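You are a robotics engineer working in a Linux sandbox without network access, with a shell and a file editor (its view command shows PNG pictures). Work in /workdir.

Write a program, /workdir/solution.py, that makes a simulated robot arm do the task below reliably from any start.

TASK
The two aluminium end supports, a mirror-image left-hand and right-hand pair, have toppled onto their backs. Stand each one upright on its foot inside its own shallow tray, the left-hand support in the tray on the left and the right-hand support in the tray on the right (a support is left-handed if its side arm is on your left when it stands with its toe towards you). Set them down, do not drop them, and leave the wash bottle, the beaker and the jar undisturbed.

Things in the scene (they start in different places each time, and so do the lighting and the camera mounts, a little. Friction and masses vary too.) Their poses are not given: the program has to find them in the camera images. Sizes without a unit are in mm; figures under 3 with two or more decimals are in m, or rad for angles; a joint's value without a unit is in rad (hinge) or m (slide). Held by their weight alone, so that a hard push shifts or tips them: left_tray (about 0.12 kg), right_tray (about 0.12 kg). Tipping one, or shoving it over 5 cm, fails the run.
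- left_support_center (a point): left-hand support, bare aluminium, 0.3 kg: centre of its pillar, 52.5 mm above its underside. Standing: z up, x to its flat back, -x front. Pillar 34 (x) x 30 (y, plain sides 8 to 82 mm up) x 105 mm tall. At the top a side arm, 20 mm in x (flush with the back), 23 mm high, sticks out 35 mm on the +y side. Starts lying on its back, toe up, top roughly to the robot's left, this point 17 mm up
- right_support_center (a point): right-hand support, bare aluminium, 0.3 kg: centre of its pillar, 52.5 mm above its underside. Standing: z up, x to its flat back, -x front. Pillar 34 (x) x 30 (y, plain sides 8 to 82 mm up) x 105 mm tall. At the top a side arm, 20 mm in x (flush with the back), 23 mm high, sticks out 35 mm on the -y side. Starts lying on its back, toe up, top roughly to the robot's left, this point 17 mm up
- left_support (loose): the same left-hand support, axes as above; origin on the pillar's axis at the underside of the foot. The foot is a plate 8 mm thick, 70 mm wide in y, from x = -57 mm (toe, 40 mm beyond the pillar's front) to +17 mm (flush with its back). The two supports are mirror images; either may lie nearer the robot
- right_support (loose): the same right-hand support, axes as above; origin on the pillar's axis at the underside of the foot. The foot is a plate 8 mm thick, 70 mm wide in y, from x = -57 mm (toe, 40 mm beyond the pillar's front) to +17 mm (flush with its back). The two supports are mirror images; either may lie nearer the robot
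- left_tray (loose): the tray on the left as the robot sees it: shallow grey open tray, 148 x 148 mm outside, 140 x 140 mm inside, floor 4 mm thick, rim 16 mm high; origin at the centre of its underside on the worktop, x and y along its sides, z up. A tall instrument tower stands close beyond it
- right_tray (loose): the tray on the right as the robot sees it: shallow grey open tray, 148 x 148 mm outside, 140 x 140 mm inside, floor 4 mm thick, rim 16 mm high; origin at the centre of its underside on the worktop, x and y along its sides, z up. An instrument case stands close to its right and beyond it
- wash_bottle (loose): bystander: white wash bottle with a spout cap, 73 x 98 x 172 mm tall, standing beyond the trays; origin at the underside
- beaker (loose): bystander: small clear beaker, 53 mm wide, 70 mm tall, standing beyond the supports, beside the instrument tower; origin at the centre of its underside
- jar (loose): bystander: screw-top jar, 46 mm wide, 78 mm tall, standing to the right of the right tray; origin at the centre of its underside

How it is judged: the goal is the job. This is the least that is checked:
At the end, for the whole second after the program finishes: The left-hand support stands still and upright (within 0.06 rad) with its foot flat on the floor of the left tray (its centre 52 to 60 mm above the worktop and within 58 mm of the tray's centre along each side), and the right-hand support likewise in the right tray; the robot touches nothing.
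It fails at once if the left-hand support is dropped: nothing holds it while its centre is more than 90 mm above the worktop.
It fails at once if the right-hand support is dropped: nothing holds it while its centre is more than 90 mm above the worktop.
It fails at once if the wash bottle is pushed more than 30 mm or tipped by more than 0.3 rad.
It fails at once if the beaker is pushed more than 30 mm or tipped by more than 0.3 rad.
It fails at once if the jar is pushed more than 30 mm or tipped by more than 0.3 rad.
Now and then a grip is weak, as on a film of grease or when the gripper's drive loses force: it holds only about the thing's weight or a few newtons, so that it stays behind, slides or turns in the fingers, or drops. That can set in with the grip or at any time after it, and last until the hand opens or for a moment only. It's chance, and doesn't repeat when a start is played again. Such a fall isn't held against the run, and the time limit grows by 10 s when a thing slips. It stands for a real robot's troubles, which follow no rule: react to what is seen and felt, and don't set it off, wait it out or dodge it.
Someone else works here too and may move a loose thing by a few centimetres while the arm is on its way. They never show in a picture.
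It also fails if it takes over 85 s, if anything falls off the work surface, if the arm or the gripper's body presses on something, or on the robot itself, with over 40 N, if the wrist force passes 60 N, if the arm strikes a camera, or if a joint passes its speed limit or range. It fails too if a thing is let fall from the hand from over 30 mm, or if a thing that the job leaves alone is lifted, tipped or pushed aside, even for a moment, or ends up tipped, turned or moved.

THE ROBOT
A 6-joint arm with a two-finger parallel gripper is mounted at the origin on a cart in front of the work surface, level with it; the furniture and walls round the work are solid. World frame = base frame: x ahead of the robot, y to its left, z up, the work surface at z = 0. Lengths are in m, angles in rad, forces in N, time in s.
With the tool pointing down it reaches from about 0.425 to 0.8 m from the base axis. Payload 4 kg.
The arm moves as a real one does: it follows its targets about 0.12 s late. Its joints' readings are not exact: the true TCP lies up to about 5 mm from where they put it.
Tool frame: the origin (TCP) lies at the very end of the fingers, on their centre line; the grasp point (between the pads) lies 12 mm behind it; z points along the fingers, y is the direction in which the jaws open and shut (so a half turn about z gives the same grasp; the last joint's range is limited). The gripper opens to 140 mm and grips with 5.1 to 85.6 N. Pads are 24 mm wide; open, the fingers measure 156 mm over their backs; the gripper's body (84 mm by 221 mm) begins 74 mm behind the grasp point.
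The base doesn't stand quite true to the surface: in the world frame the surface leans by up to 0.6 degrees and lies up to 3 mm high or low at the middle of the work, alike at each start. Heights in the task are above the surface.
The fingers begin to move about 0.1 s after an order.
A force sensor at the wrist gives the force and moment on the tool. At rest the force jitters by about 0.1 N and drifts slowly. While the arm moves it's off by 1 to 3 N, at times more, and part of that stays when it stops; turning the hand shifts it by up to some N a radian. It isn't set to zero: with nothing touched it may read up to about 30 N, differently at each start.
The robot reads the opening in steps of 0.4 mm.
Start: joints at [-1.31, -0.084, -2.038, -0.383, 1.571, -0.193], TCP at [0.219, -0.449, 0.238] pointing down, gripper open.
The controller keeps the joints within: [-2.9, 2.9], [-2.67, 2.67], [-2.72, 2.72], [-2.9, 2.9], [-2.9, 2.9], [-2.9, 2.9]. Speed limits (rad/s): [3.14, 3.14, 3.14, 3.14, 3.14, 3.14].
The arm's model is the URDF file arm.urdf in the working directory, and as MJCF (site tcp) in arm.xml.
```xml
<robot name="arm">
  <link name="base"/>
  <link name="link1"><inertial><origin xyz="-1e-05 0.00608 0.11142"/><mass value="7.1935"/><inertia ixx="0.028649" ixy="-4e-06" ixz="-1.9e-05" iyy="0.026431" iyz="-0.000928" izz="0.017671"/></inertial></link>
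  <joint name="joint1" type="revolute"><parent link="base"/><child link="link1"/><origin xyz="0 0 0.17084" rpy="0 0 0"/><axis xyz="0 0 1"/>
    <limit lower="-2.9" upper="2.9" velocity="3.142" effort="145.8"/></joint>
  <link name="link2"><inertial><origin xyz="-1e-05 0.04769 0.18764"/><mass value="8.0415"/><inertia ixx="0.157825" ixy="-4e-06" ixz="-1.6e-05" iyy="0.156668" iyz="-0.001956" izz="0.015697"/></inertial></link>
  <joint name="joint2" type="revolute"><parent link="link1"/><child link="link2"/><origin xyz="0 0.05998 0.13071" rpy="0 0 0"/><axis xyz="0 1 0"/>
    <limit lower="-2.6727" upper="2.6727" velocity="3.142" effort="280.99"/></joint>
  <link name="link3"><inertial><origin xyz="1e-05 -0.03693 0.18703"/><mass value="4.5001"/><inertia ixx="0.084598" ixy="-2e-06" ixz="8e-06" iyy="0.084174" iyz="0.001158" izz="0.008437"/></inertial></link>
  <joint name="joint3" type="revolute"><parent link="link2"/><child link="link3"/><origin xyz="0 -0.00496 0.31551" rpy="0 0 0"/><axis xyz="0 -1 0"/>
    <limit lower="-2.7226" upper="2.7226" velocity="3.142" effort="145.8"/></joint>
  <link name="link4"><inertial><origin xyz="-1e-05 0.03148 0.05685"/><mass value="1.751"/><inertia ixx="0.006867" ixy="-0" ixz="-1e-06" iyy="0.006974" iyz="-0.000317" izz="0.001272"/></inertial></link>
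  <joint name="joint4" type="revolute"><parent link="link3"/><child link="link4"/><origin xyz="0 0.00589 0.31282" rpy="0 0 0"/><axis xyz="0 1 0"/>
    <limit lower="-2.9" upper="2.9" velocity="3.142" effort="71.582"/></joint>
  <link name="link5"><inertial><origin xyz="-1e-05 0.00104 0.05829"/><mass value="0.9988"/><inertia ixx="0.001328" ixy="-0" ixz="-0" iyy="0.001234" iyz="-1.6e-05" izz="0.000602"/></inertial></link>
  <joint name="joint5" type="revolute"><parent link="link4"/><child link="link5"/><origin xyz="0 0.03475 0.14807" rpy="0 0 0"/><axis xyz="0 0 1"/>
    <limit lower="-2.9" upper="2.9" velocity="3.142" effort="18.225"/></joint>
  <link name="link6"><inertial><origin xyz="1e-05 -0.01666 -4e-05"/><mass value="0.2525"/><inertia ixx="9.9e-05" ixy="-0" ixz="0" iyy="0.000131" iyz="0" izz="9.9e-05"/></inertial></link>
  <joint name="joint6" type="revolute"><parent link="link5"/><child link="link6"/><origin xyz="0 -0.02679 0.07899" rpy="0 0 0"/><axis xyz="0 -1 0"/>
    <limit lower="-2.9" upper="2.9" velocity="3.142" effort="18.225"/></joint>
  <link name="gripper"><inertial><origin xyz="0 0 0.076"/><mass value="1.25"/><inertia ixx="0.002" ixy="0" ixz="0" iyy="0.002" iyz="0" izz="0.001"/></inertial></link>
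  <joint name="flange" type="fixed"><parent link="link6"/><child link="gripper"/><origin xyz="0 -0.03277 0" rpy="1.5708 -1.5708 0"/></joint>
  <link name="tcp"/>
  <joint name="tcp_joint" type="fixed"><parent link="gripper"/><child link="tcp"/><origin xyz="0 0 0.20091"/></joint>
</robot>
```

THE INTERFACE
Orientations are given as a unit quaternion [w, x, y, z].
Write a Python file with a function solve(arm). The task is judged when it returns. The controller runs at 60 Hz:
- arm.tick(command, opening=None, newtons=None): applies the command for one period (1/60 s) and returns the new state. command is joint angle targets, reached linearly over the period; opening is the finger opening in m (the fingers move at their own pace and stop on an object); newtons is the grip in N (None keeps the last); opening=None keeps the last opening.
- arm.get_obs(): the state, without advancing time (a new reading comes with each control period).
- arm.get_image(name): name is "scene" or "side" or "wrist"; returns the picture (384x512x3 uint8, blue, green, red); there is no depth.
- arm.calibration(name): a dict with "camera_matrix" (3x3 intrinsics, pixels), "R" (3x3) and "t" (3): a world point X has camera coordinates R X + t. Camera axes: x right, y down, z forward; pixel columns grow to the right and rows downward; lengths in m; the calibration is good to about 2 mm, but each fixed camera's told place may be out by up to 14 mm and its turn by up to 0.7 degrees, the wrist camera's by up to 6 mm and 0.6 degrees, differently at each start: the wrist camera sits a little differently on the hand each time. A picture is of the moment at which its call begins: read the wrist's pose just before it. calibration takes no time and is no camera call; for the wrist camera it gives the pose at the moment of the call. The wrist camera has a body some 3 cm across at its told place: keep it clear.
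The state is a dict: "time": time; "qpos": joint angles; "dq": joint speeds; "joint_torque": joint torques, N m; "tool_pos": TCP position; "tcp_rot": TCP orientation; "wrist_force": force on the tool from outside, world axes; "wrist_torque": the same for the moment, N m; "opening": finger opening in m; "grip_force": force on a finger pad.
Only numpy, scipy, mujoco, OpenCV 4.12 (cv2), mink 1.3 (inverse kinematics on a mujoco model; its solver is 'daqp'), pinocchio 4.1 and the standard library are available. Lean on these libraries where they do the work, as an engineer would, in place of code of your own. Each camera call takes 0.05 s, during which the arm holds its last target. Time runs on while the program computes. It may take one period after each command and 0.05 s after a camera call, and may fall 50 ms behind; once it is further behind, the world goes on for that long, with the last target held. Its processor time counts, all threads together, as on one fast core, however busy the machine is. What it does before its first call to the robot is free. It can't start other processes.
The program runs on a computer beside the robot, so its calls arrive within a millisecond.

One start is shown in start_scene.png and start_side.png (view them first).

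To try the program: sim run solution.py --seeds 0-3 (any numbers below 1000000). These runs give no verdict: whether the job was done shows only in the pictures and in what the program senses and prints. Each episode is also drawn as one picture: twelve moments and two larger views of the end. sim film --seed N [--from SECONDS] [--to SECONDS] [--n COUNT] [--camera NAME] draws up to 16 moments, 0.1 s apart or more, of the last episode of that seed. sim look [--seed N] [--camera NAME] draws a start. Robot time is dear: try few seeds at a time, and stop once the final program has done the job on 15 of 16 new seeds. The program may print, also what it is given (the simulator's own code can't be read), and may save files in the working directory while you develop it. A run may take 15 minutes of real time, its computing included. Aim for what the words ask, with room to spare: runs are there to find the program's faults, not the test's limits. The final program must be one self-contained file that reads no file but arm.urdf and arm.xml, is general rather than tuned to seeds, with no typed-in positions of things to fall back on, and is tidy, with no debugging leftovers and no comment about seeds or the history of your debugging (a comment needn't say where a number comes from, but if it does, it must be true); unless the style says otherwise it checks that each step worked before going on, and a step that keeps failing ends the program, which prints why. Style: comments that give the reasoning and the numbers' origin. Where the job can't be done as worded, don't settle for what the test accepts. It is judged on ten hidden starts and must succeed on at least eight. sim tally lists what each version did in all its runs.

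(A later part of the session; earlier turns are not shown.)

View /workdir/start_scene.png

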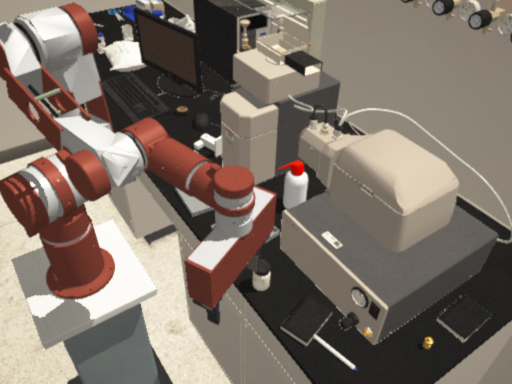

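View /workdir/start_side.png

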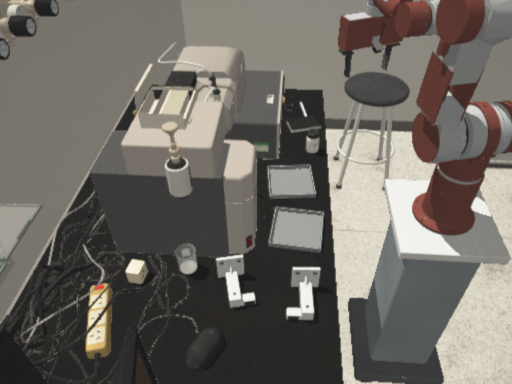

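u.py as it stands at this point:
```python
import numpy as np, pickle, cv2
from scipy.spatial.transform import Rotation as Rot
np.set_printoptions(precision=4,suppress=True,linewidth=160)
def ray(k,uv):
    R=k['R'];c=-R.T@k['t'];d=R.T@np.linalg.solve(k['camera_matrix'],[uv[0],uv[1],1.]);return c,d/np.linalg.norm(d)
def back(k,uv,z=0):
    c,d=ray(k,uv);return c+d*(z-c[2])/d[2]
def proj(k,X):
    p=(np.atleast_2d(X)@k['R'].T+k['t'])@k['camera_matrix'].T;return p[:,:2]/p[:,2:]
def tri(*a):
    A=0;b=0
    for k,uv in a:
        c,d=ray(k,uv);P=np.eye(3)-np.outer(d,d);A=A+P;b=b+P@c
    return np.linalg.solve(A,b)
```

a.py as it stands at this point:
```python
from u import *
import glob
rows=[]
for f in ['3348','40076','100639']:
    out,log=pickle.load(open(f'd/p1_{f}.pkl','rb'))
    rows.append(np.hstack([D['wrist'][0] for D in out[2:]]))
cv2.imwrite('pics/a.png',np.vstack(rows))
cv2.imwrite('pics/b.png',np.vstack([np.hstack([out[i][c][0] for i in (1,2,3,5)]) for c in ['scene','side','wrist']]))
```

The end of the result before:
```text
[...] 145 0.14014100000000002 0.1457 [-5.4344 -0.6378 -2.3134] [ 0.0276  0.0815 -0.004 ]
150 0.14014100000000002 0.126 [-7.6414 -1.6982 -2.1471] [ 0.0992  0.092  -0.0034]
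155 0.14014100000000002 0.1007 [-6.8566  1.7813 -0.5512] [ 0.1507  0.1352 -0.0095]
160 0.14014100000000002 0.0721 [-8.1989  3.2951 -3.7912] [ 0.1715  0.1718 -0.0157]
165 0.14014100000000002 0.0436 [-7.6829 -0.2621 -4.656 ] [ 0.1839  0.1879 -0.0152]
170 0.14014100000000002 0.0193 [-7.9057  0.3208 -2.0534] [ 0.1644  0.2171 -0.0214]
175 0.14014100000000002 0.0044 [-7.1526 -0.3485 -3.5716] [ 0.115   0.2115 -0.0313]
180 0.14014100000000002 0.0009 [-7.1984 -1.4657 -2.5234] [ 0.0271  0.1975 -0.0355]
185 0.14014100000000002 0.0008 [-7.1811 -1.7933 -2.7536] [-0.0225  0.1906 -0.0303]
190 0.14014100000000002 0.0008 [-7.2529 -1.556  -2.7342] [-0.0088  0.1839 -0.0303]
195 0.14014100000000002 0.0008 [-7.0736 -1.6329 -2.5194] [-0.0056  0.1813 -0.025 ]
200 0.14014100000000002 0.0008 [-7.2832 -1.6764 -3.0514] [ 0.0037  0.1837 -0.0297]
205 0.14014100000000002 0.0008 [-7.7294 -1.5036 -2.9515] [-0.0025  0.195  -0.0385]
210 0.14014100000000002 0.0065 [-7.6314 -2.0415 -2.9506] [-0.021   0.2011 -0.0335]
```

```bash
cd /workdir; cat > a.py <<'E'
from u import *
rows=[];f2=[]
for f in ['3348','40076','100639']:
    out,log=pickle.load(open(f'd/p1_{f}.pkl','rb'))
    r=[]
    for i,c in [(0,'wrist'),(2,'wrist'),(5,'wrist'),(0,'side')]:
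        g=cv2.GaussianBlur(cv2.cvtColor(out[i][c][0],cv2.COLOR_BGR2GRAY).astype(np.float32),(0,0),.7)
        L=np.sqrt(g*255)
        gx,gy=[cv2.Sobel(L,cv2.CV_32F,*a).astype(np.int16) for a in((1,0),(0,1))]
        r.append(cv2.Canny(gx,gy,16,36,L2gradient=True))
        if i==2:print(np.percentile(g[100:220,:],[5,20,30,35,40,45,50,60,90]))
    rows.append(np.hstack(r))
    im=np.vstack([out[0]['wrist'][0][215:370]])
    f2.append(cv2.resize((255*(im/255)**.5).astype(np.uint8),None,fx=4,fy=4,interpolation=cv2.INTER_CUBIC))
cv2.imwrite('pics/a.png',np.vstack(rows));cv2.imwrite('pics/b.png',np.vstack(f2))
E
python3 a.py; python3 -c "import mujoco,scipy,numpy;print(mujoco.__version__,scipy.__version__,numpy.__version__)"
```

View /workdir/pics/a.png

View /workdir/pics/b.png

```text
[ 19.7656  32.2841  33.0861  33.5141  34.2352  70.3831  91.4954 110.6928 197.1237]
[ 22.1059  36.5136  37.2288  37.5263  37.9583  81.7428  90.4039  93.4475 224.8843]
[ 35.8157  37.7642  39.5414  42.1518  45.4622  54.7755 106.4737 142.5377 213.1247]
3.10.0 1.16.1 2.3.5
```

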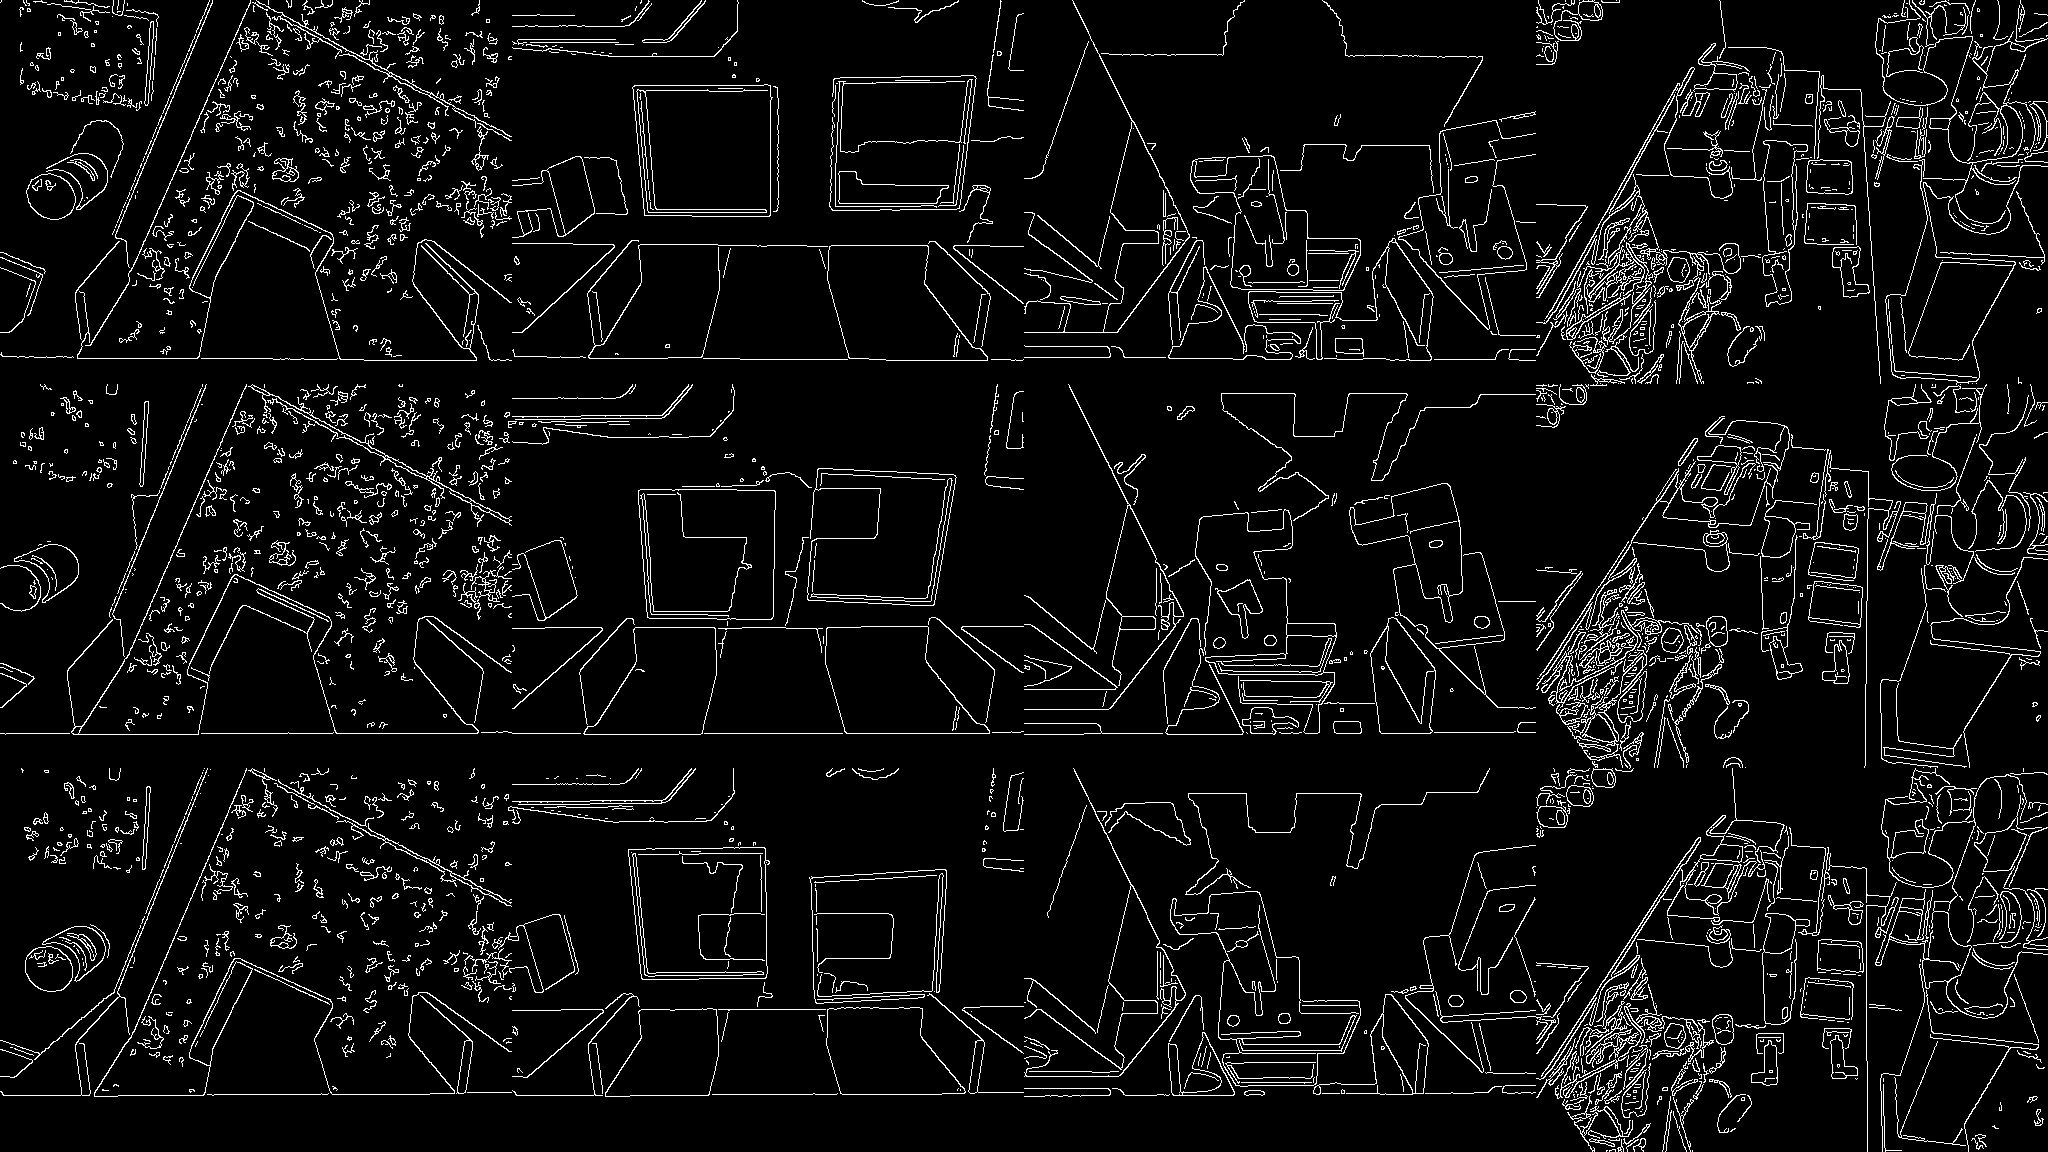

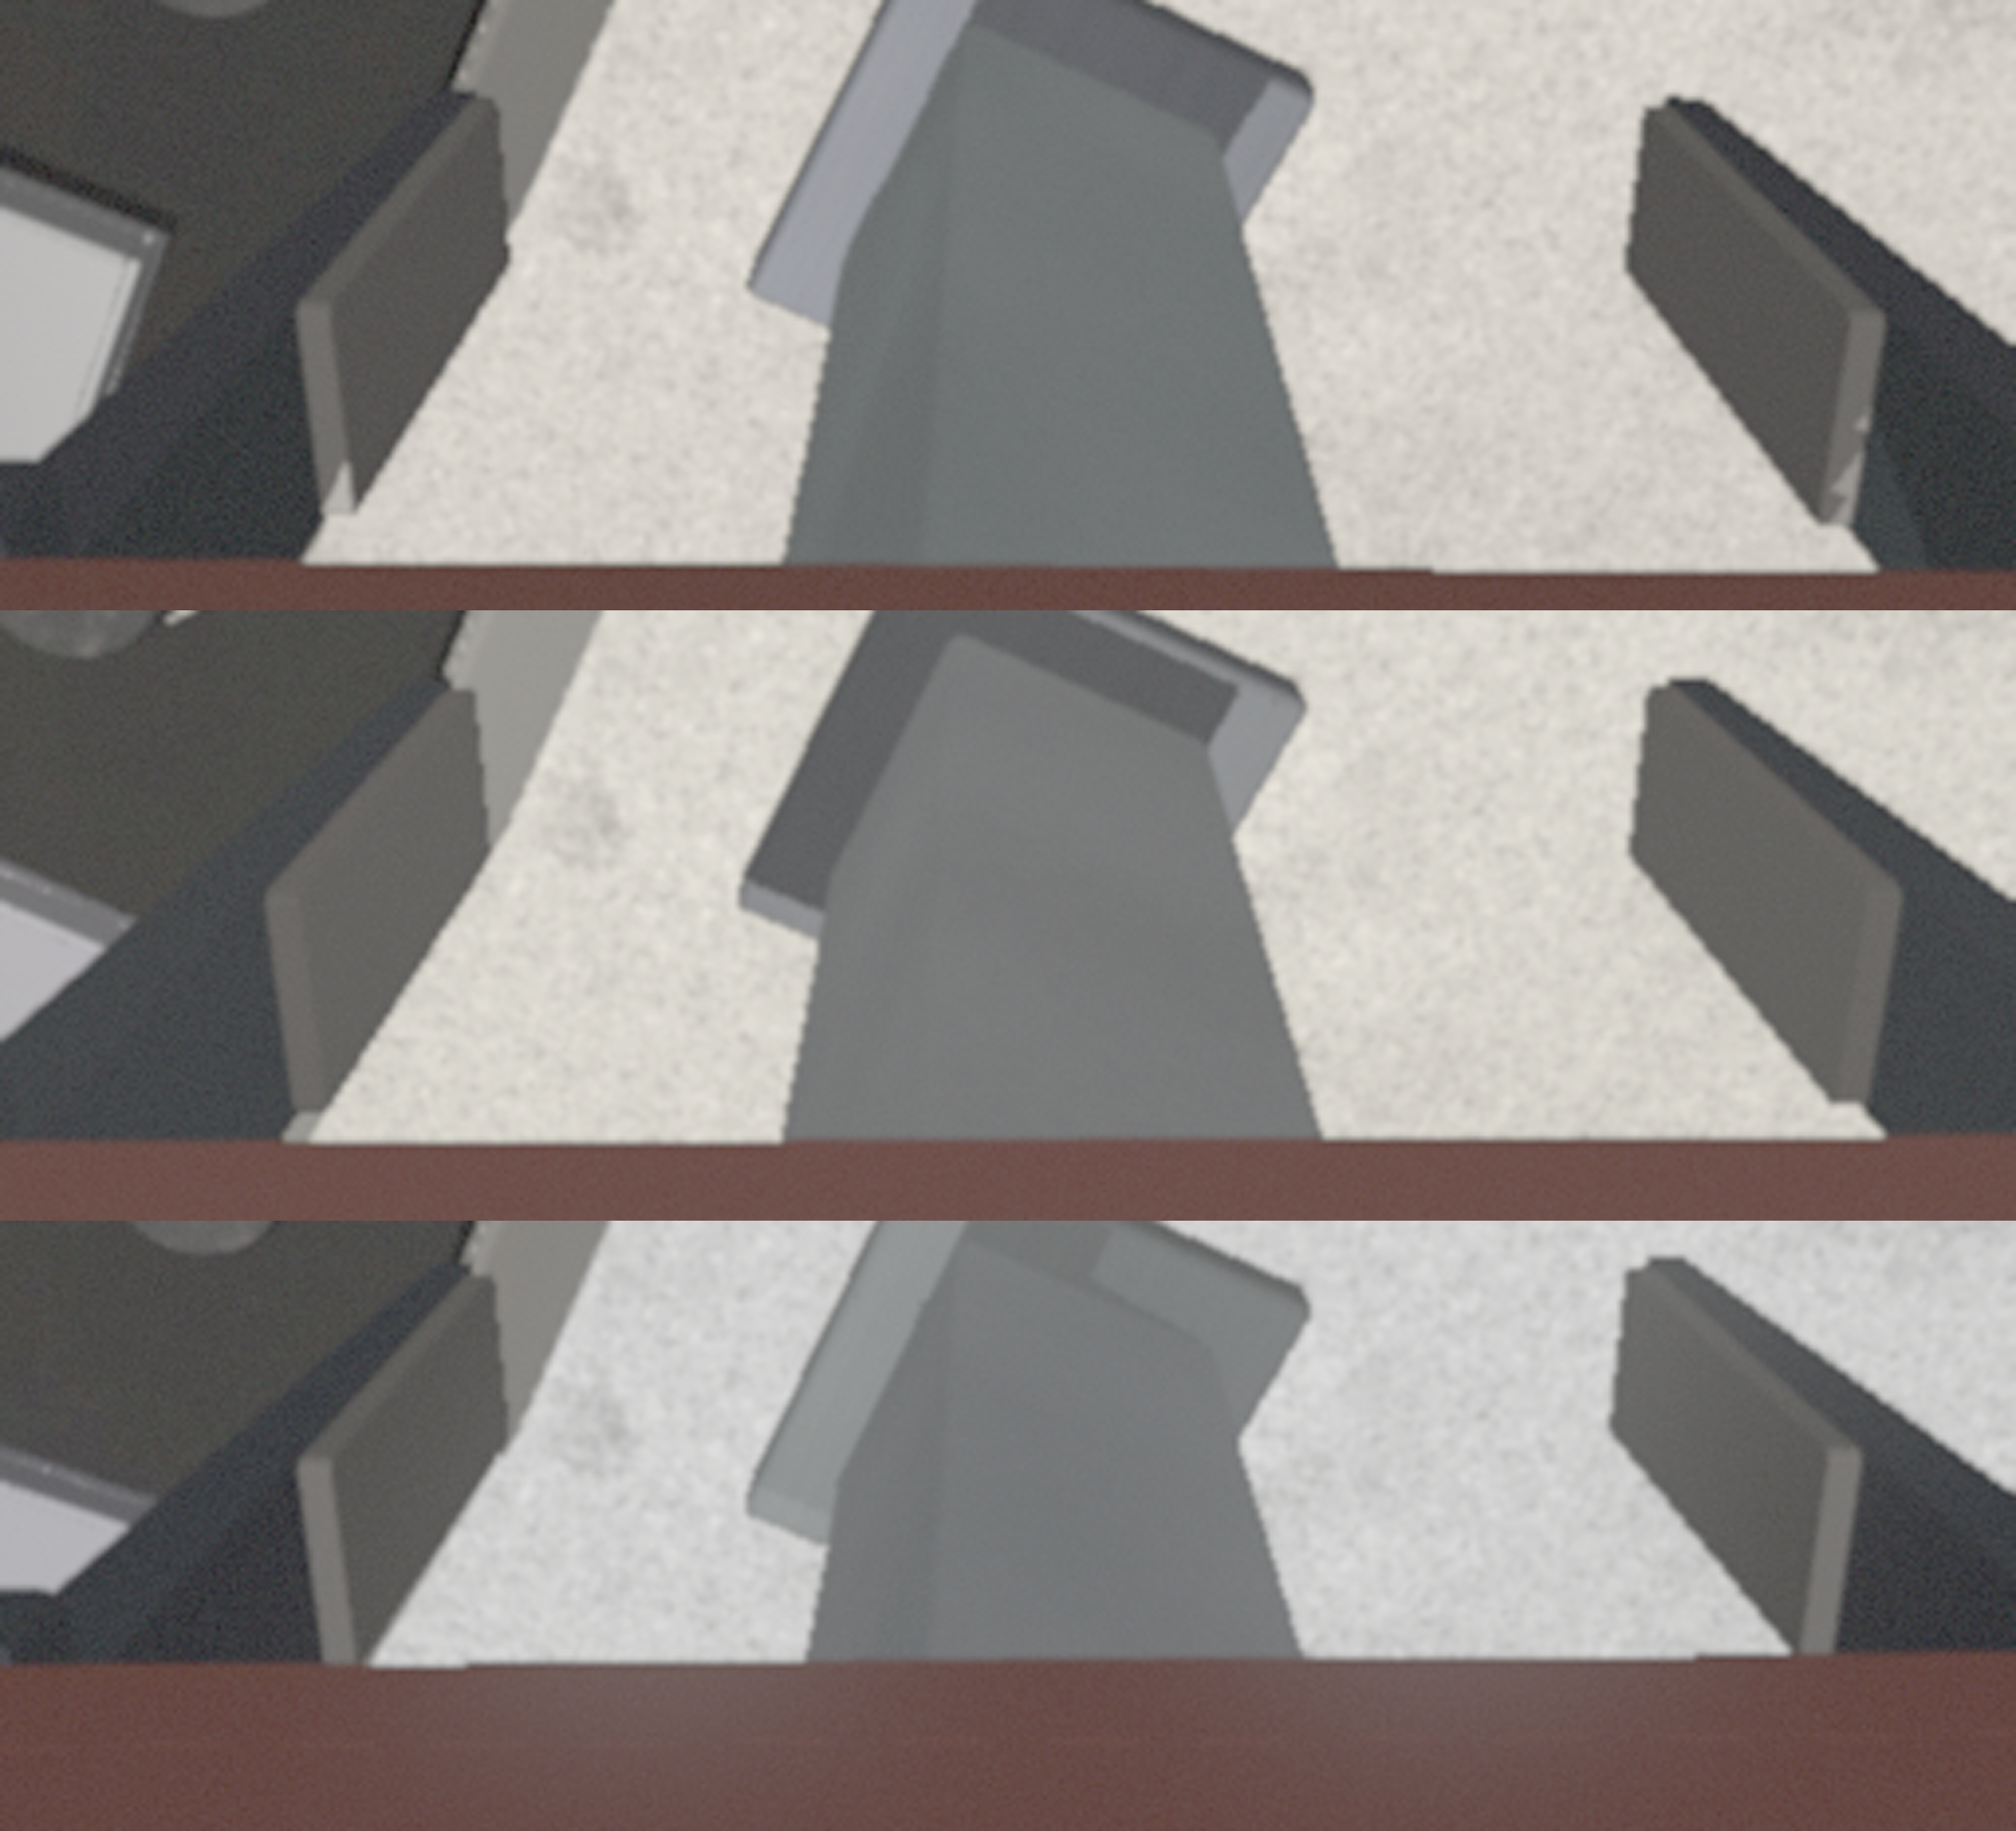

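```bash
cd /workdir; cat > s1.py <<'E'
"""Stand two toppled end supports upright, each in its own tray.

Seeing: the edges of each thing's known shape are matched to the edges in the
pictures. All that is gripped or aimed at is measured with the wrist camera,
whose mount is first corrected on the finger pads.

Standing up: the pillar is gripped across its plain sides with the hand leaning
45 degrees towards the support's top. Half a turn about the fingers' own axis
then stands it upright, so the hand never has to lie level near the worktop.

Checking: grasps, set-down headings and routes are chosen in a clearance model.
The support is looked at again before the jaws shut, while it is held and after
it is let go; whatever went wrong, it is found anew and handled from there.

Lengths are in m and angles in rad; solids are written in mm.
"""
import copy
import itertools

import cv2
import mink
import mujoco
import numpy as np
from scipy.ndimage import convolve1d
from scipy.spatial import ConvexHull
from scipy.spatial.transform import Rotation

cv2.setNumThreads(1)  # the time of all threads counts, so more would gain nothing
RNG = np.random.default_rng(0)
UP = np.array([0.0, 0.0, 1.0])


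class Setback(Exception):
    """A step did not work; a fresh look and another try may mend it."""


class Stop(Exception):
    """The job cannot go on."""


# ------------------------------------------------------------------ geometry

def pose(p=(0, 0, 0), R=np.eye(3)):
    T = np.eye(4)
    T[:3, :3], T[:3, 3] = R, p
    return T


def turn(axis, angle):
    return Rotation.from_euler(axis, angle).as_matrix()


def shifted(T, d):
    return pose(d) @ T


def backed_off(tool, distance):
    return tool @ pose((0, 0, -distance))


def apply(T, points):
    return points @ T[:3, :3].T + T[:3, 3]


def difference(A, B):
    """Distance and angle between two poses."""
    cosine = (np.sum(A[:3, :3] * B[:3, :3]) - 1) / 2
    return np.linalg.norm(A[:3, 3] - B[:3, 3]), np.arccos(np.clip(cosine, -1, 1))


def nudged(T, steps, axes=np.eye(3)):
    """T moved by each row of steps: a shift and a turn on the spot, in the given axes."""
    out = np.tile(T, (len(steps), 1, 1))
    out[:, :3, 3] += steps[:, :3] @ axes.T
    out[:, :3, :3] = Rotation.from_rotvec(steps[:, 3:] @ axes.T).as_matrix() @ T[:3, :3]
    return out


def grid(x=0, y=0, z=0, rx=0, ry=0, rz=0):
    return np.stack(np.meshgrid(x, y, z, rx, ry, rz), -1).reshape(-1, 6).astype(float)


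def span(half, step):
    return np.linspace(-half, half, 2 * round(half / step) + 1)


def box(x, y, z):
    return np.array(list(itertools.product(x, y, z))) / 1000


def cylinder(a, b, radius):
    u, v = np.linalg.svd([np.subtract(b, a)])[2][1:]
    angles = np.arange(16) * np.pi / 8
    ring = radius * (np.outer(np.cos(angles), u) + np.outer(np.sin(angles), v))
    return np.vstack([ring + a, ring + b]) / 1000


def support_parts(side):
    """Pillar, foot and side arm as the task gives them, about the pillar's centre."""
    parts = [box((-17, 17), (-15, 15), (8, 105)), box((-57, 17), (-35, 35), (0, 8)),
             box((-3, 17), (15 * side, 50 * side), (82, 105))]
    return [part - CENTRE_HEIGHT * UP for part in parts]


def resting_poses(parts):
    """Poses in which boxes joined into one solid rest on z = 0, their own z towards +y."""
    centre = np.average([p.mean(0) for p in parts], 0, [np.ptp(p, axis=0).prod() for p in parts])
    hull = ConvexHull(np.vstack(parts))
    poses = []
    for plane in np.unique(hull.equations.round(7), axis=0):
        normal = plane[:3]
        below = centre - normal * (normal @ centre + plane[3])
        if (hull.equations @ np.append(below, 1)).max() < 1e-6:  # weight falls inside this face
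            R = Rotation.align_vectors([-UP], [normal])[0].as_matrix()
            if abs(R[2, 2]) < 0.99:
                R = turn("z", np.arctan2(R[0, 2], R[1, 2])) @ R
            poses.append(pose(-plane[3] * UP, R))
    return poses


CENTRE_HEIGHT = 0.0525                       # pillar's centre above the underside
FOOT_MIDDLE = np.array([-0.020, 0, 0])       # halfway between toe and back
TRAY_FLOOR, TRAY_INSIDE = 0.004, 0.070       # floor's thickness, half the inner width
SUPPORT_PARTS = {"left": support_parts(1), "right": support_parts(-1)}
RESTS = {hand: resting_poses(parts) for hand, parts in SUPPORT_PARTS.items()}
ON_BACK = pose(0.017 * UP, np.array([[0, -1, 0], [0, 0, 1], [-1, 0, 0]]))  # top towards +y
TRAY_PARTS = [box((-74, 74), (-74, 74), (0, 4))] + [
    box(x, y, (0, 16)) for wall in ((-74, -70), (70, 74))
    for x, y in ((wall, (-74, 74)), ((-74, 74), wall))]


def finger_part(side):
    """A finger of the shut hand in the tool frame; the pictures show it thickening to its root."""
    return np.vstack([box((-13, 13), (0, 8 * side), (0,)), box((-15, 15), (0, 20 * side), (-86,))])


# -------------------------------------------------------------------- vision

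BINS = 8      # edge directions told apart
DARK = 55     # grey level between the worktop (20 to 45) and metal or tray in shadow (70 up)


class Shape:
    """Points along the edges of some convex parts, and which of them show from where."""

    def __init__(self, parts, spacing, bright=True):
        self.planes = [np.unique(ConvexHull(p).equations.round(7), axis=0) for p in parts]
        rows = []
        for part, planes in zip(parts, self.planes):
            on_face = np.abs(part @ planes[:, :3].T + planes[:, 3]) < 1e-5
            for i, j in itertools.combinations(range(len(planes)), 2):
                ends = part[on_face[:, i] & on_face[:, j]]
                if len(ends) == 2:
                    along = ends[1] - ends[0]
                    n = max(1, round(np.linalg.norm(along) / spacing))
                    rows += [(ends[0] + along * (k + 0.5) / n, along, planes[i, :3], planes[j, :3])
                             for k in range(n)]
        self.points, self.tangents, self.normal_a, self.normal_b = np.array(rows).transpose(1, 0, 2)
        # Points well inside a bright thing must not fall on the black worktop.
        self.core = np.vstack([(p + p.mean(0)) / 2 for p in parts]) if bright else np.zeros((0, 3))

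    def weights(self, eye):
        """Per point: 1 on the outline, 0.4 on a crease (often faint), 0 if hidden."""
        rays = eye - self.points
        a, b = (rays * self.normal_a).sum(1) > 0, (rays * self.normal_b).sum(1) > 0
        sharp = (self.normal_a * self.normal_b).sum(1) < 0.7
        weights = (a != b) + 0.4 * (a & b & sharp)
        for planes in self.planes:  # clip each line of sight with each part
            height = self.points @ planes[:, :3].T + planes[:, 3]
            slope = rays @ planes[:, :3].T + 1e-12
            enter = np.where(slope < 0, -height / slope, 0).max(1)
            leave = np.where(slope > 0, -height / slope, 1).min(1)
            weights[leave > enter + 1e-3] = 0
        return weights.astype(np.float32)


class View:
    """A picture, kept as the distance to the nearest edge of each direction."""

    def __init__(self, image, matrix, camera):
        self.P = matrix @ np.linalg.inv(camera)[:3]
        self.eye, self.focal = camera[:3, 3], matrix[0, 0]
        grey = cv2.cvtColor(image, cv2.COLOR_BGR2GRAY).astype(np.float32)
        grey = cv2.GaussianBlur(grey, (0, 0), 0.7)
        self.dark = grey < DARK
        level = np.sqrt(255 * grey)  # evens out the contrast between light and shadow
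        gx, gy = cv2.Sobel(level, cv2.CV_32F, 1, 0), cv2.Sobel(level, cv2.CV_32F, 0, 1)
        v, u = np.nonzero(cv2.Canny(gx.astype(np.int16), gy.astype(np.int16), 20, 45, L2gradient=True))
        direction = np.arctan2(gx[v, u], -gy[v, u]) * BINS / np.pi
        self.distance = np.empty((BINS, *grey.shape), np.float32)
        for k in range(BINS):
            alike = np.abs((direction - k + BINS / 2) % BINS - BINS / 2) < 1
            blank = np.ones(grey.shape, np.uint8)
            blank[v[alike], u[alike]] = 0
            self.distance[k] = cv2.distanceTransform(blank, cv2.DIST_L2, 3)
        self.free = np.zeros(grey.shape, np.uint8)  # the border stands for all beyond it
        self.free[1:-1, 1:-1] = 1

    def without(self, parts, T):
        """The same view with the pixels behind the given parts left out."""
        view = copy.copy(self)
        view.free = self.free.copy()
        for part in parts:
            uvw = apply(self.P @ T, part)
            if uvw[:, 2].min() > 0.01:
                outline = cv2.convexHull(np.int32(uvw[:, :2] / uvw[:, 2:]))
                cv2.fillConvexPoly(view.free, outline, 0)
                cv2.polylines(view.free, [outline], True, 0, 5)
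        return view

    def project(self, M, points):
        """Column, row, depth and flat pixel index of the points under each 3 x 4 matrix."""
        x, y, w = transform(M, points) + M[:, :, 3].T[:, :, None]
        w = np.maximum(w, 0.01)
        rows, columns = self.free.shape
        u, v = np.clip(x / w, 0, columns - 1), np.clip(y / w, 0, rows - 1)
        return u, v, w, (v + 0.5).astype(np.int32) * columns + (u + 0.5).astype(np.int32)


def transform(M, vectors):
    """The 3 x 3 part of each matrix times each vector, indexed [axis, matrix, vector]."""
    return np.ascontiguousarray(M[:, :, :3].transpose(1, 0, 2)) @ vectors.T.astype(np.float32)


def match(shape, views, poses, tolerance=0.0, stride=1):
    """For poses close to one another: the share of the shape's edges that the views show.

    An edge counts less the further off it is, and not at all beyond the tolerance
    (3 pixels at least).
    """
    found, total, dark, cores = np.zeros((4, len(poses)))
    middle = np.linalg.inv(poses[len(poses) // 2])
    whole = 0
    for view in views:
        weights = shape.weights(apply(middle, view.eye))
        shown = np.flatnonzero(weights)[::stride]
        weights = weights[shown]
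        M = (view.P @ poses).astype(np.float32)
        u, v, depth, pixel = view.project(M, shape.points[shown])
        seen = view.free.take(pixel)
        whole += weights.sum() / len(views)
        if not seen.any():
            continue
        dx, dy, dw = transform(M, shape.tangents[shown])
        angle = np.arctan2(dy - v * dw, dx - u * dw)
        direction = (angle * (BINS / np.pi) + (BINS + 0.5)).astype(np.int32) % BINS
        off = view.distance.take(direction * view.free.size + pixel)
        reach = np.maximum(3, float(tolerance * view.focal) / depth)
        found += (np.maximum(0, 1 - off / reach) * seen) @ weights
        total += seen @ weights
        pixel = view.project(M, shape.core[::stride])[3]
        seen = view.free.take(pixel)
        dark += (view.dark.take(pixel) & seen).sum(1)
        cores += seen.sum(1)
    # The floor under the divisor keeps a pose that is mostly out of sight from winning.
    return found / np.maximum(total, 0.35 * whole * len(views)) - 0.5 * dark / np.maximum(cores, 1)


def refine(shape, views, T, spread, axes=np.eye(3), rounds=8):
    """Cross-entropy search round T, whose six doubts are in spread. Returns (match, pose)."""
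    spread = np.array(spread, float)
    mean, root = np.zeros(6), np.diag(1.0 * (spread > 0))
    for k in range(rounds):
        steps = mean + RNG.standard_normal((120, 6)) @ root.T
        steps[60] = mean
        merit = match(shape, views, nudged(T, steps * spread, axes), 2.5 * spread[:3].max() * 0.7 ** k)
        merit -= 0.002 * (steps ** 2).sum(1)  # where the pictures say nothing, stay at T
        best = steps[np.argsort(-merit)[:15]]
        scatter = (best - mean).T @ (best - mean) / len(best)
        mean, root = best.mean(0), np.linalg.cholesky(0.8 * scatter + 0.1 * root @ root.T + 1e-9 * np.eye(6))
    T = nudged(T, mean[None] * spread, axes)
    return match(shape, views, T)[0], T[0]


def search(shape, views, batches, spread, keep=3, axes=np.eye(3)):
    """Rate batches of trial poses roughly, refine the best distinct ones; best first."""
    trials = []
    for poses in batches:
        merit = match(shape, views, poses, tolerance=0.012, stride=3)
        trials += [(merit[i], poses[i]) for i in np.argsort(-merit)[:keep]]
    picks = []
    for _, T in sorted(trials, key=lambda trial: -trial[0]):
        if all(d > 0.012 or a > 0.3 for d, a in (difference(T, other) for other in picks)):
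            picks.append(T)
            if len(picks) == keep:
                break
    return sorted((refine(shape, views, T, spread, axes) for T in picks), key=lambda fit: -fit[0])


def scattered(rests, x_range, y_range, yaws):
    """Trial poses 10 mm apart, in batches small enough to show the same edges."""
    xs, ys = np.arange(*x_range, 0.01), np.arange(*y_range, 0.01)
    for strip in np.array_split(ys, len(ys) // 20 + 1):
        shifts = grid(xs, strip)[:, :3]
        for rest, yaw in itertools.product(rests, yaws):
            poses = np.tile(pose(rest[2, 3] * UP, turn("z", yaw) @ rest[:3, :3]), (len(shifts), 1, 1))
            poses[:, :3, 3] += shifts
            yield poses


def around(T, reach=0.06):
    """Trial poses for a thing that someone may have moved by a few centimetres."""
    x, y = T[:2, 3]
    return scattered([T], (x - reach, x + reach), (y - reach, y + reach), span(0.45, 0.15))


FLAT = (0.005, 0.005, 0.002, 0, 0, 0.07)          # doubts for a thing resting on a known face
LOOSE = (0.005, 0.005, 0.005, 0.1, 0.1, 0.1)      # and for one that may lean on something
SUPPORT_SHAPES = {hand: Shape(parts, 0.006) for hand, parts in SUPPORT_PARTS.items()}
TRAY_SHAPE = Shape([box((-74, 74), (-74, 74), (0, 16))], 0.008)
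# The open hand's pads; their thickness and length are read from the wrist picture.
PAD_SHAPE = Shape([box((-12, 12), (70 * s, 73 * s), (-52, 0)) for s in (1, -1)], 0.002, bright=False)
E
cat > t1.py <<'E'
from s1 import *
import pickle,time,glob
np.set_printoptions(precision=4,suppress=True,linewidth=160)
def tool(o):return pose(o['tool_pos'],Rotation.from_quat(o['tcp_rot'],scalar_first=True).as_matrix())
def cam(k):return np.linalg.inv(pose(k['t'],k['R']))
def drawfit(img,v,shape,T,s=1,col=(0,255,0)):
    w=shape.weights(apply(np.linalg.inv(T),v.eye));p=apply(v.P@T,shape.points[w>0])
    for a in p[p[:,2]>.02]:cv2.circle(img,np.int32((a[:2]/a[2]+.5)*s),1,col,-1)
if __name__=='__main__':
  for r in RESTS['left']:print(r[2])
  rows=[]
  for f in ['3348','40076','100639']:
    out,log=pickle.load(open(f'd/p1_{f}.pkl','rb'))
    im,k=out[0]['wrist'];mount=np.linalg.inv(tool(out[0]['obs']))@cam(k)
    v=View(im,k['camera_matrix'],mount)
    for L in (46,48,50,52,54):
        S=Shape([box((-12, 12), (70.2 * s, 73 * s), (-L, 0)) for s in (1, -1)], 0.002, bright=False)
        sc,T=refine(S,[v],np.eye(4),(.003,.003,.003,0,0,.005),rounds=12);print(L,round(sc,2),T[:3,3]*1000,Rotation.from_matrix(T[:3,:3]).as_rotvec())
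    sc,T=refine(PAD_SHAPE,[v],np.eye(4),(.003,.003,.003,0,0,.005),rounds=12)
    mount=np.linalg.inv(T)@mount
    V=[];I=[]
    for D in out[2:]:
        v=View(D['wrist'][0],k['camera_matrix'],tool(D['obs'])@mount);v.free[345:]=0
        V.append(v.without([finger_part(s)+[0,s*D['obs']['opening']/2,0] for s in(1,-1)],tool(D['obs'])));I.append(D['wrist'][0].copy())
    t=time.process_time()
    r=search(TRAY_SHAPE,V[:2],scattered([np.eye(4)],(.38,.52),(-.2,.22),span(.6,.15)),FLAT,6)
    print('trays',time.process_time()-t,[(round(s,2),T[:3,3]) for s,T in r])
    for s,T in r[:2]:
        for i in range(4):drawfit(I[i],V[i],TRAY_SHAPE,T)
    for h,S in SUPPORT_SHAPES.items():
        t=time.process_time()
        r=search(S,V[:3],scattered(RESTS[h],(.35,.68),(-.2,.5),np.arange(24)*np.pi/12),LOOSE,8)
        print(h,time.process_time()-t,[(round(s,2)) for s,T in r],r[0][1][:3,3],r[0][1][2,:3])
        for i in (1,2,3):
            t=time.process_time()
            s,T=search(S,[V[i]],around(pose([*r[0][1][:2,3],.017],ON_BACK[:3,:3])),FLAT)[0];print('   ',i,round(time.process_time()-t,2),round(s,2),T[:3,3],T[0,2].round(3));drawfit(I[i],V[i],S,T,col=(0,0,255) if h=='left' else (255,100,0))
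    rows.append(np.hstack(I))
  cv2.imwrite('pics/a.png',np.vstack(rows))
E
OPENBLAS_NUM_THREADS=1 python3 t1.py
```

View /workdir/pics/a.png

```text
[ 0.9245  0.     -0.3812  0.0357]
[ 0.      0.9794 -0.2019  0.0253]
[0.     0.     1.     0.0525]
[-0.      0.     -1.      0.0525]
[ 0.     -0.9837  0.1799  0.0439]
[-1.     0.     0.     0.017]
46 0.57 [-4.2325 -0.1078 -3.3629] [0.     0.     0.0001]
48 0.63 [-4.7517 -0.0798 -1.4399] [0.     0.     0.0058]
50 0.67 [-4.3003  0.0098  0.0659] [0.     0.     0.0015]
52 0.61 [-4.6413 -0.0553  1.8367] [0.     0.     0.0037]
54 0.54 [-4.7211 -0.2844  3.9454] [0.     0.     0.0017]
trays 0.05050829899999998 [(np.float64(0.9), array([ 0.4643, -0.141 ,  0.0029])), (np.float64(0.89), array([ 0.4557,  0.0776, -0.0017])), (np.float64(0.89), array([ 0.4642, -0.1412,  0.0026])), (np.float64(0.89), array([ 0.456 ,  0.0775, -0.0023])), (np.float64(0.89), array([ 0.456 ,  0.0776, -0.0013])), (np.float64(0.56), array([ 0.4202,  0.0774, -0.0015]))]
left 1.353127561 [np.float64(0.71), np.float64(0.63), np.float64(0.53), np.float64(0.51), np.float64(0.41), np.float64(0.33), np.float64(0.27), np.float64(0.26)] [0.4107 0.2738 0.0122] [-0.9999 -0.0146 -0.005 ]
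    1 0.02 0.82 [0.4105 0.2743 0.0133] -0.102
    2 0.02 0.73 [0.412  0.2745 0.0129] -0.101
    3 0.02 0.64 [0.4291 0.2662 0.0158] -0.101
right 1.306223304 [np.float64(0.7), np.float64(0.49), np.float64(0.49), np.float64(0.4), np.float64(0.37), np.float64(0.32), np.float64(0.28), np.float64(0.22)] [0.5863 0.3069 0.0172] [-0.9999 -0.0063 -0.015 ]
    1 0.02 0.78 [0.5862 0.3064 0.016 ] -0.341
    2 0.02 0.73 [0.5869 0.3068 0.0167] -0.34
    3 0.02 0.71 [0.588  0.3063 0.017 ] -0.352
46 0.53 [ 0.4399 -0.6983 -6.477 ] [ 0.     0.    -0.002]
48 0.58 [ 0.8378 -0.9969 -4.7744] [0.     0.     0.0005]
50 0.63 [ 0.2798 -1.0307 -3.1928] [0.     0.     0.0027]
52 0.58 [ 0.8928 -1.0899 -1.3066] [ 0.      0.     -0.0019]
54 0.54 [ 0.8351 -1.2284 -3.1058] [ 0.      0.     -0.0032]
trays 0.04540502499999999 [(np.float64(0.9), array([ 0.4494, -0.1181,  0.0014])), (np.float64(0.89), array([ 0.4494, -0.1181,  0.0012])), (np.float64(0.89), array([ 0.4493, -0.1181,  0.001 ])), (np.float64(0.88), array([ 0.4494, -0.1178,  0.0016])), (np.float64(0.84), array([ 0.429 ,  0.0727, -0.0014])), (np.float64(0.84), array([ 0.4291,  0.0726, -0.0011]))]
left 1.322516937 [np.float64(0.72), np.float64(0.56), np.float64(0.52), np.float64(0.48), np.float64(0.48), np.float64(0.43), np.float64(0.34), np.float64(0.34)] [0.558  0.325  0.0178] [-0.9997 -0.0081 -0.0228]
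    1 0.02 0.87 [0.5581 0.3257 0.0163] -0.39
    2 0.02 0.73 [0.5576 0.3239 0.0164] -0.393
    3 0.02 0.72 [0.5581 0.3247 0.0166] -0.388
right 1.2867204899999996 [np.float64(0.59), np.float64(0.53), np.float64(0.42), np.float64(0.37), np.float64(0.32), np.float64(0.27), np.float64(0.25), np.float64(0.23)] [0.408  0.2916 0.0154] [-0.9999 -0.0106 -0.0064]
    1 0.02 0.76 [0.4087 0.2925 0.0157] -0.148
    2 0.02 0.66 [0.4078 0.291  0.0155] -0.144
    3 0.02 0.62 [0.4082 0.2915 0.0157] -0.14
46 0.59 [ 1.1274 -0.8735  0.1034] [ 0.     0.    -0.006]
48 0.64 [ 1.2847 -0.8752  2.1701] [ 0.      0.     -0.0092]
50 0.69 [ 0.7744 -1.0964  3.9401] [ 0.      0.     -0.0053]
52 0.65 [ 0.824  -1.0262  5.7654] [ 0.      0.     -0.0049]
54 0.59 [ 0.8509 -1.018   7.7345] [ 0.      0.     -0.0046]
trays 0.04877750699999961 [(np.float64(0.91), array([ 0.4279, -0.1218, -0.0018])), (np.float64(0.89), array([ 0.428 , -0.1217, -0.0015])), (np.float64(0.86), array([ 0.456 ,  0.0814, -0.0012])), (np.float64(0.86), array([ 0.456 ,  0.0813, -0.0011])), (np.float64(0.86), array([ 0.4561,  0.0812, -0.0011])), (np.float64(0.81), array([0.4563, 0.0813, 0.0003]))]
left 1.3093996279999995 [np.float64(0.65), np.float64(0.52), np.float64(0.5), np.float64(0.41), np.float64(0.41), np.float64(0.35), np.float64(0.31), np.float64(0.27)] [0.4207 0.2966 0.0152] [-0.9999 -0.0047 -0.012 ]
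    1 0.02 0.79 [0.4207 0.2971 0.0143] -0.113
    2 0.02 0.74 [0.4208 0.2957 0.0138] -0.117
    3 0.02 0.69 [0.4208 0.2966 0.0154] -0.111
right 1.408750663000001 [np.float64(0.74), np.float64(0.67), np.float64(0.52), np.float64(0.51), np.float64(0.37), np.float64(0.36), np.float64(0.31), np.float64(0.29)] [0.5919 0.3398 0.0174] [-0.9997 -0.0144 -0.0175]
    1 0.02 0.82 [0.5921 0.3402 0.017 ] -0.189
    2 0.02 0.66 [0.5927 0.3386 0.0144] -0.191
    3 0.02 0.71 [0.5934 0.3375 0.0146] -0.193
```

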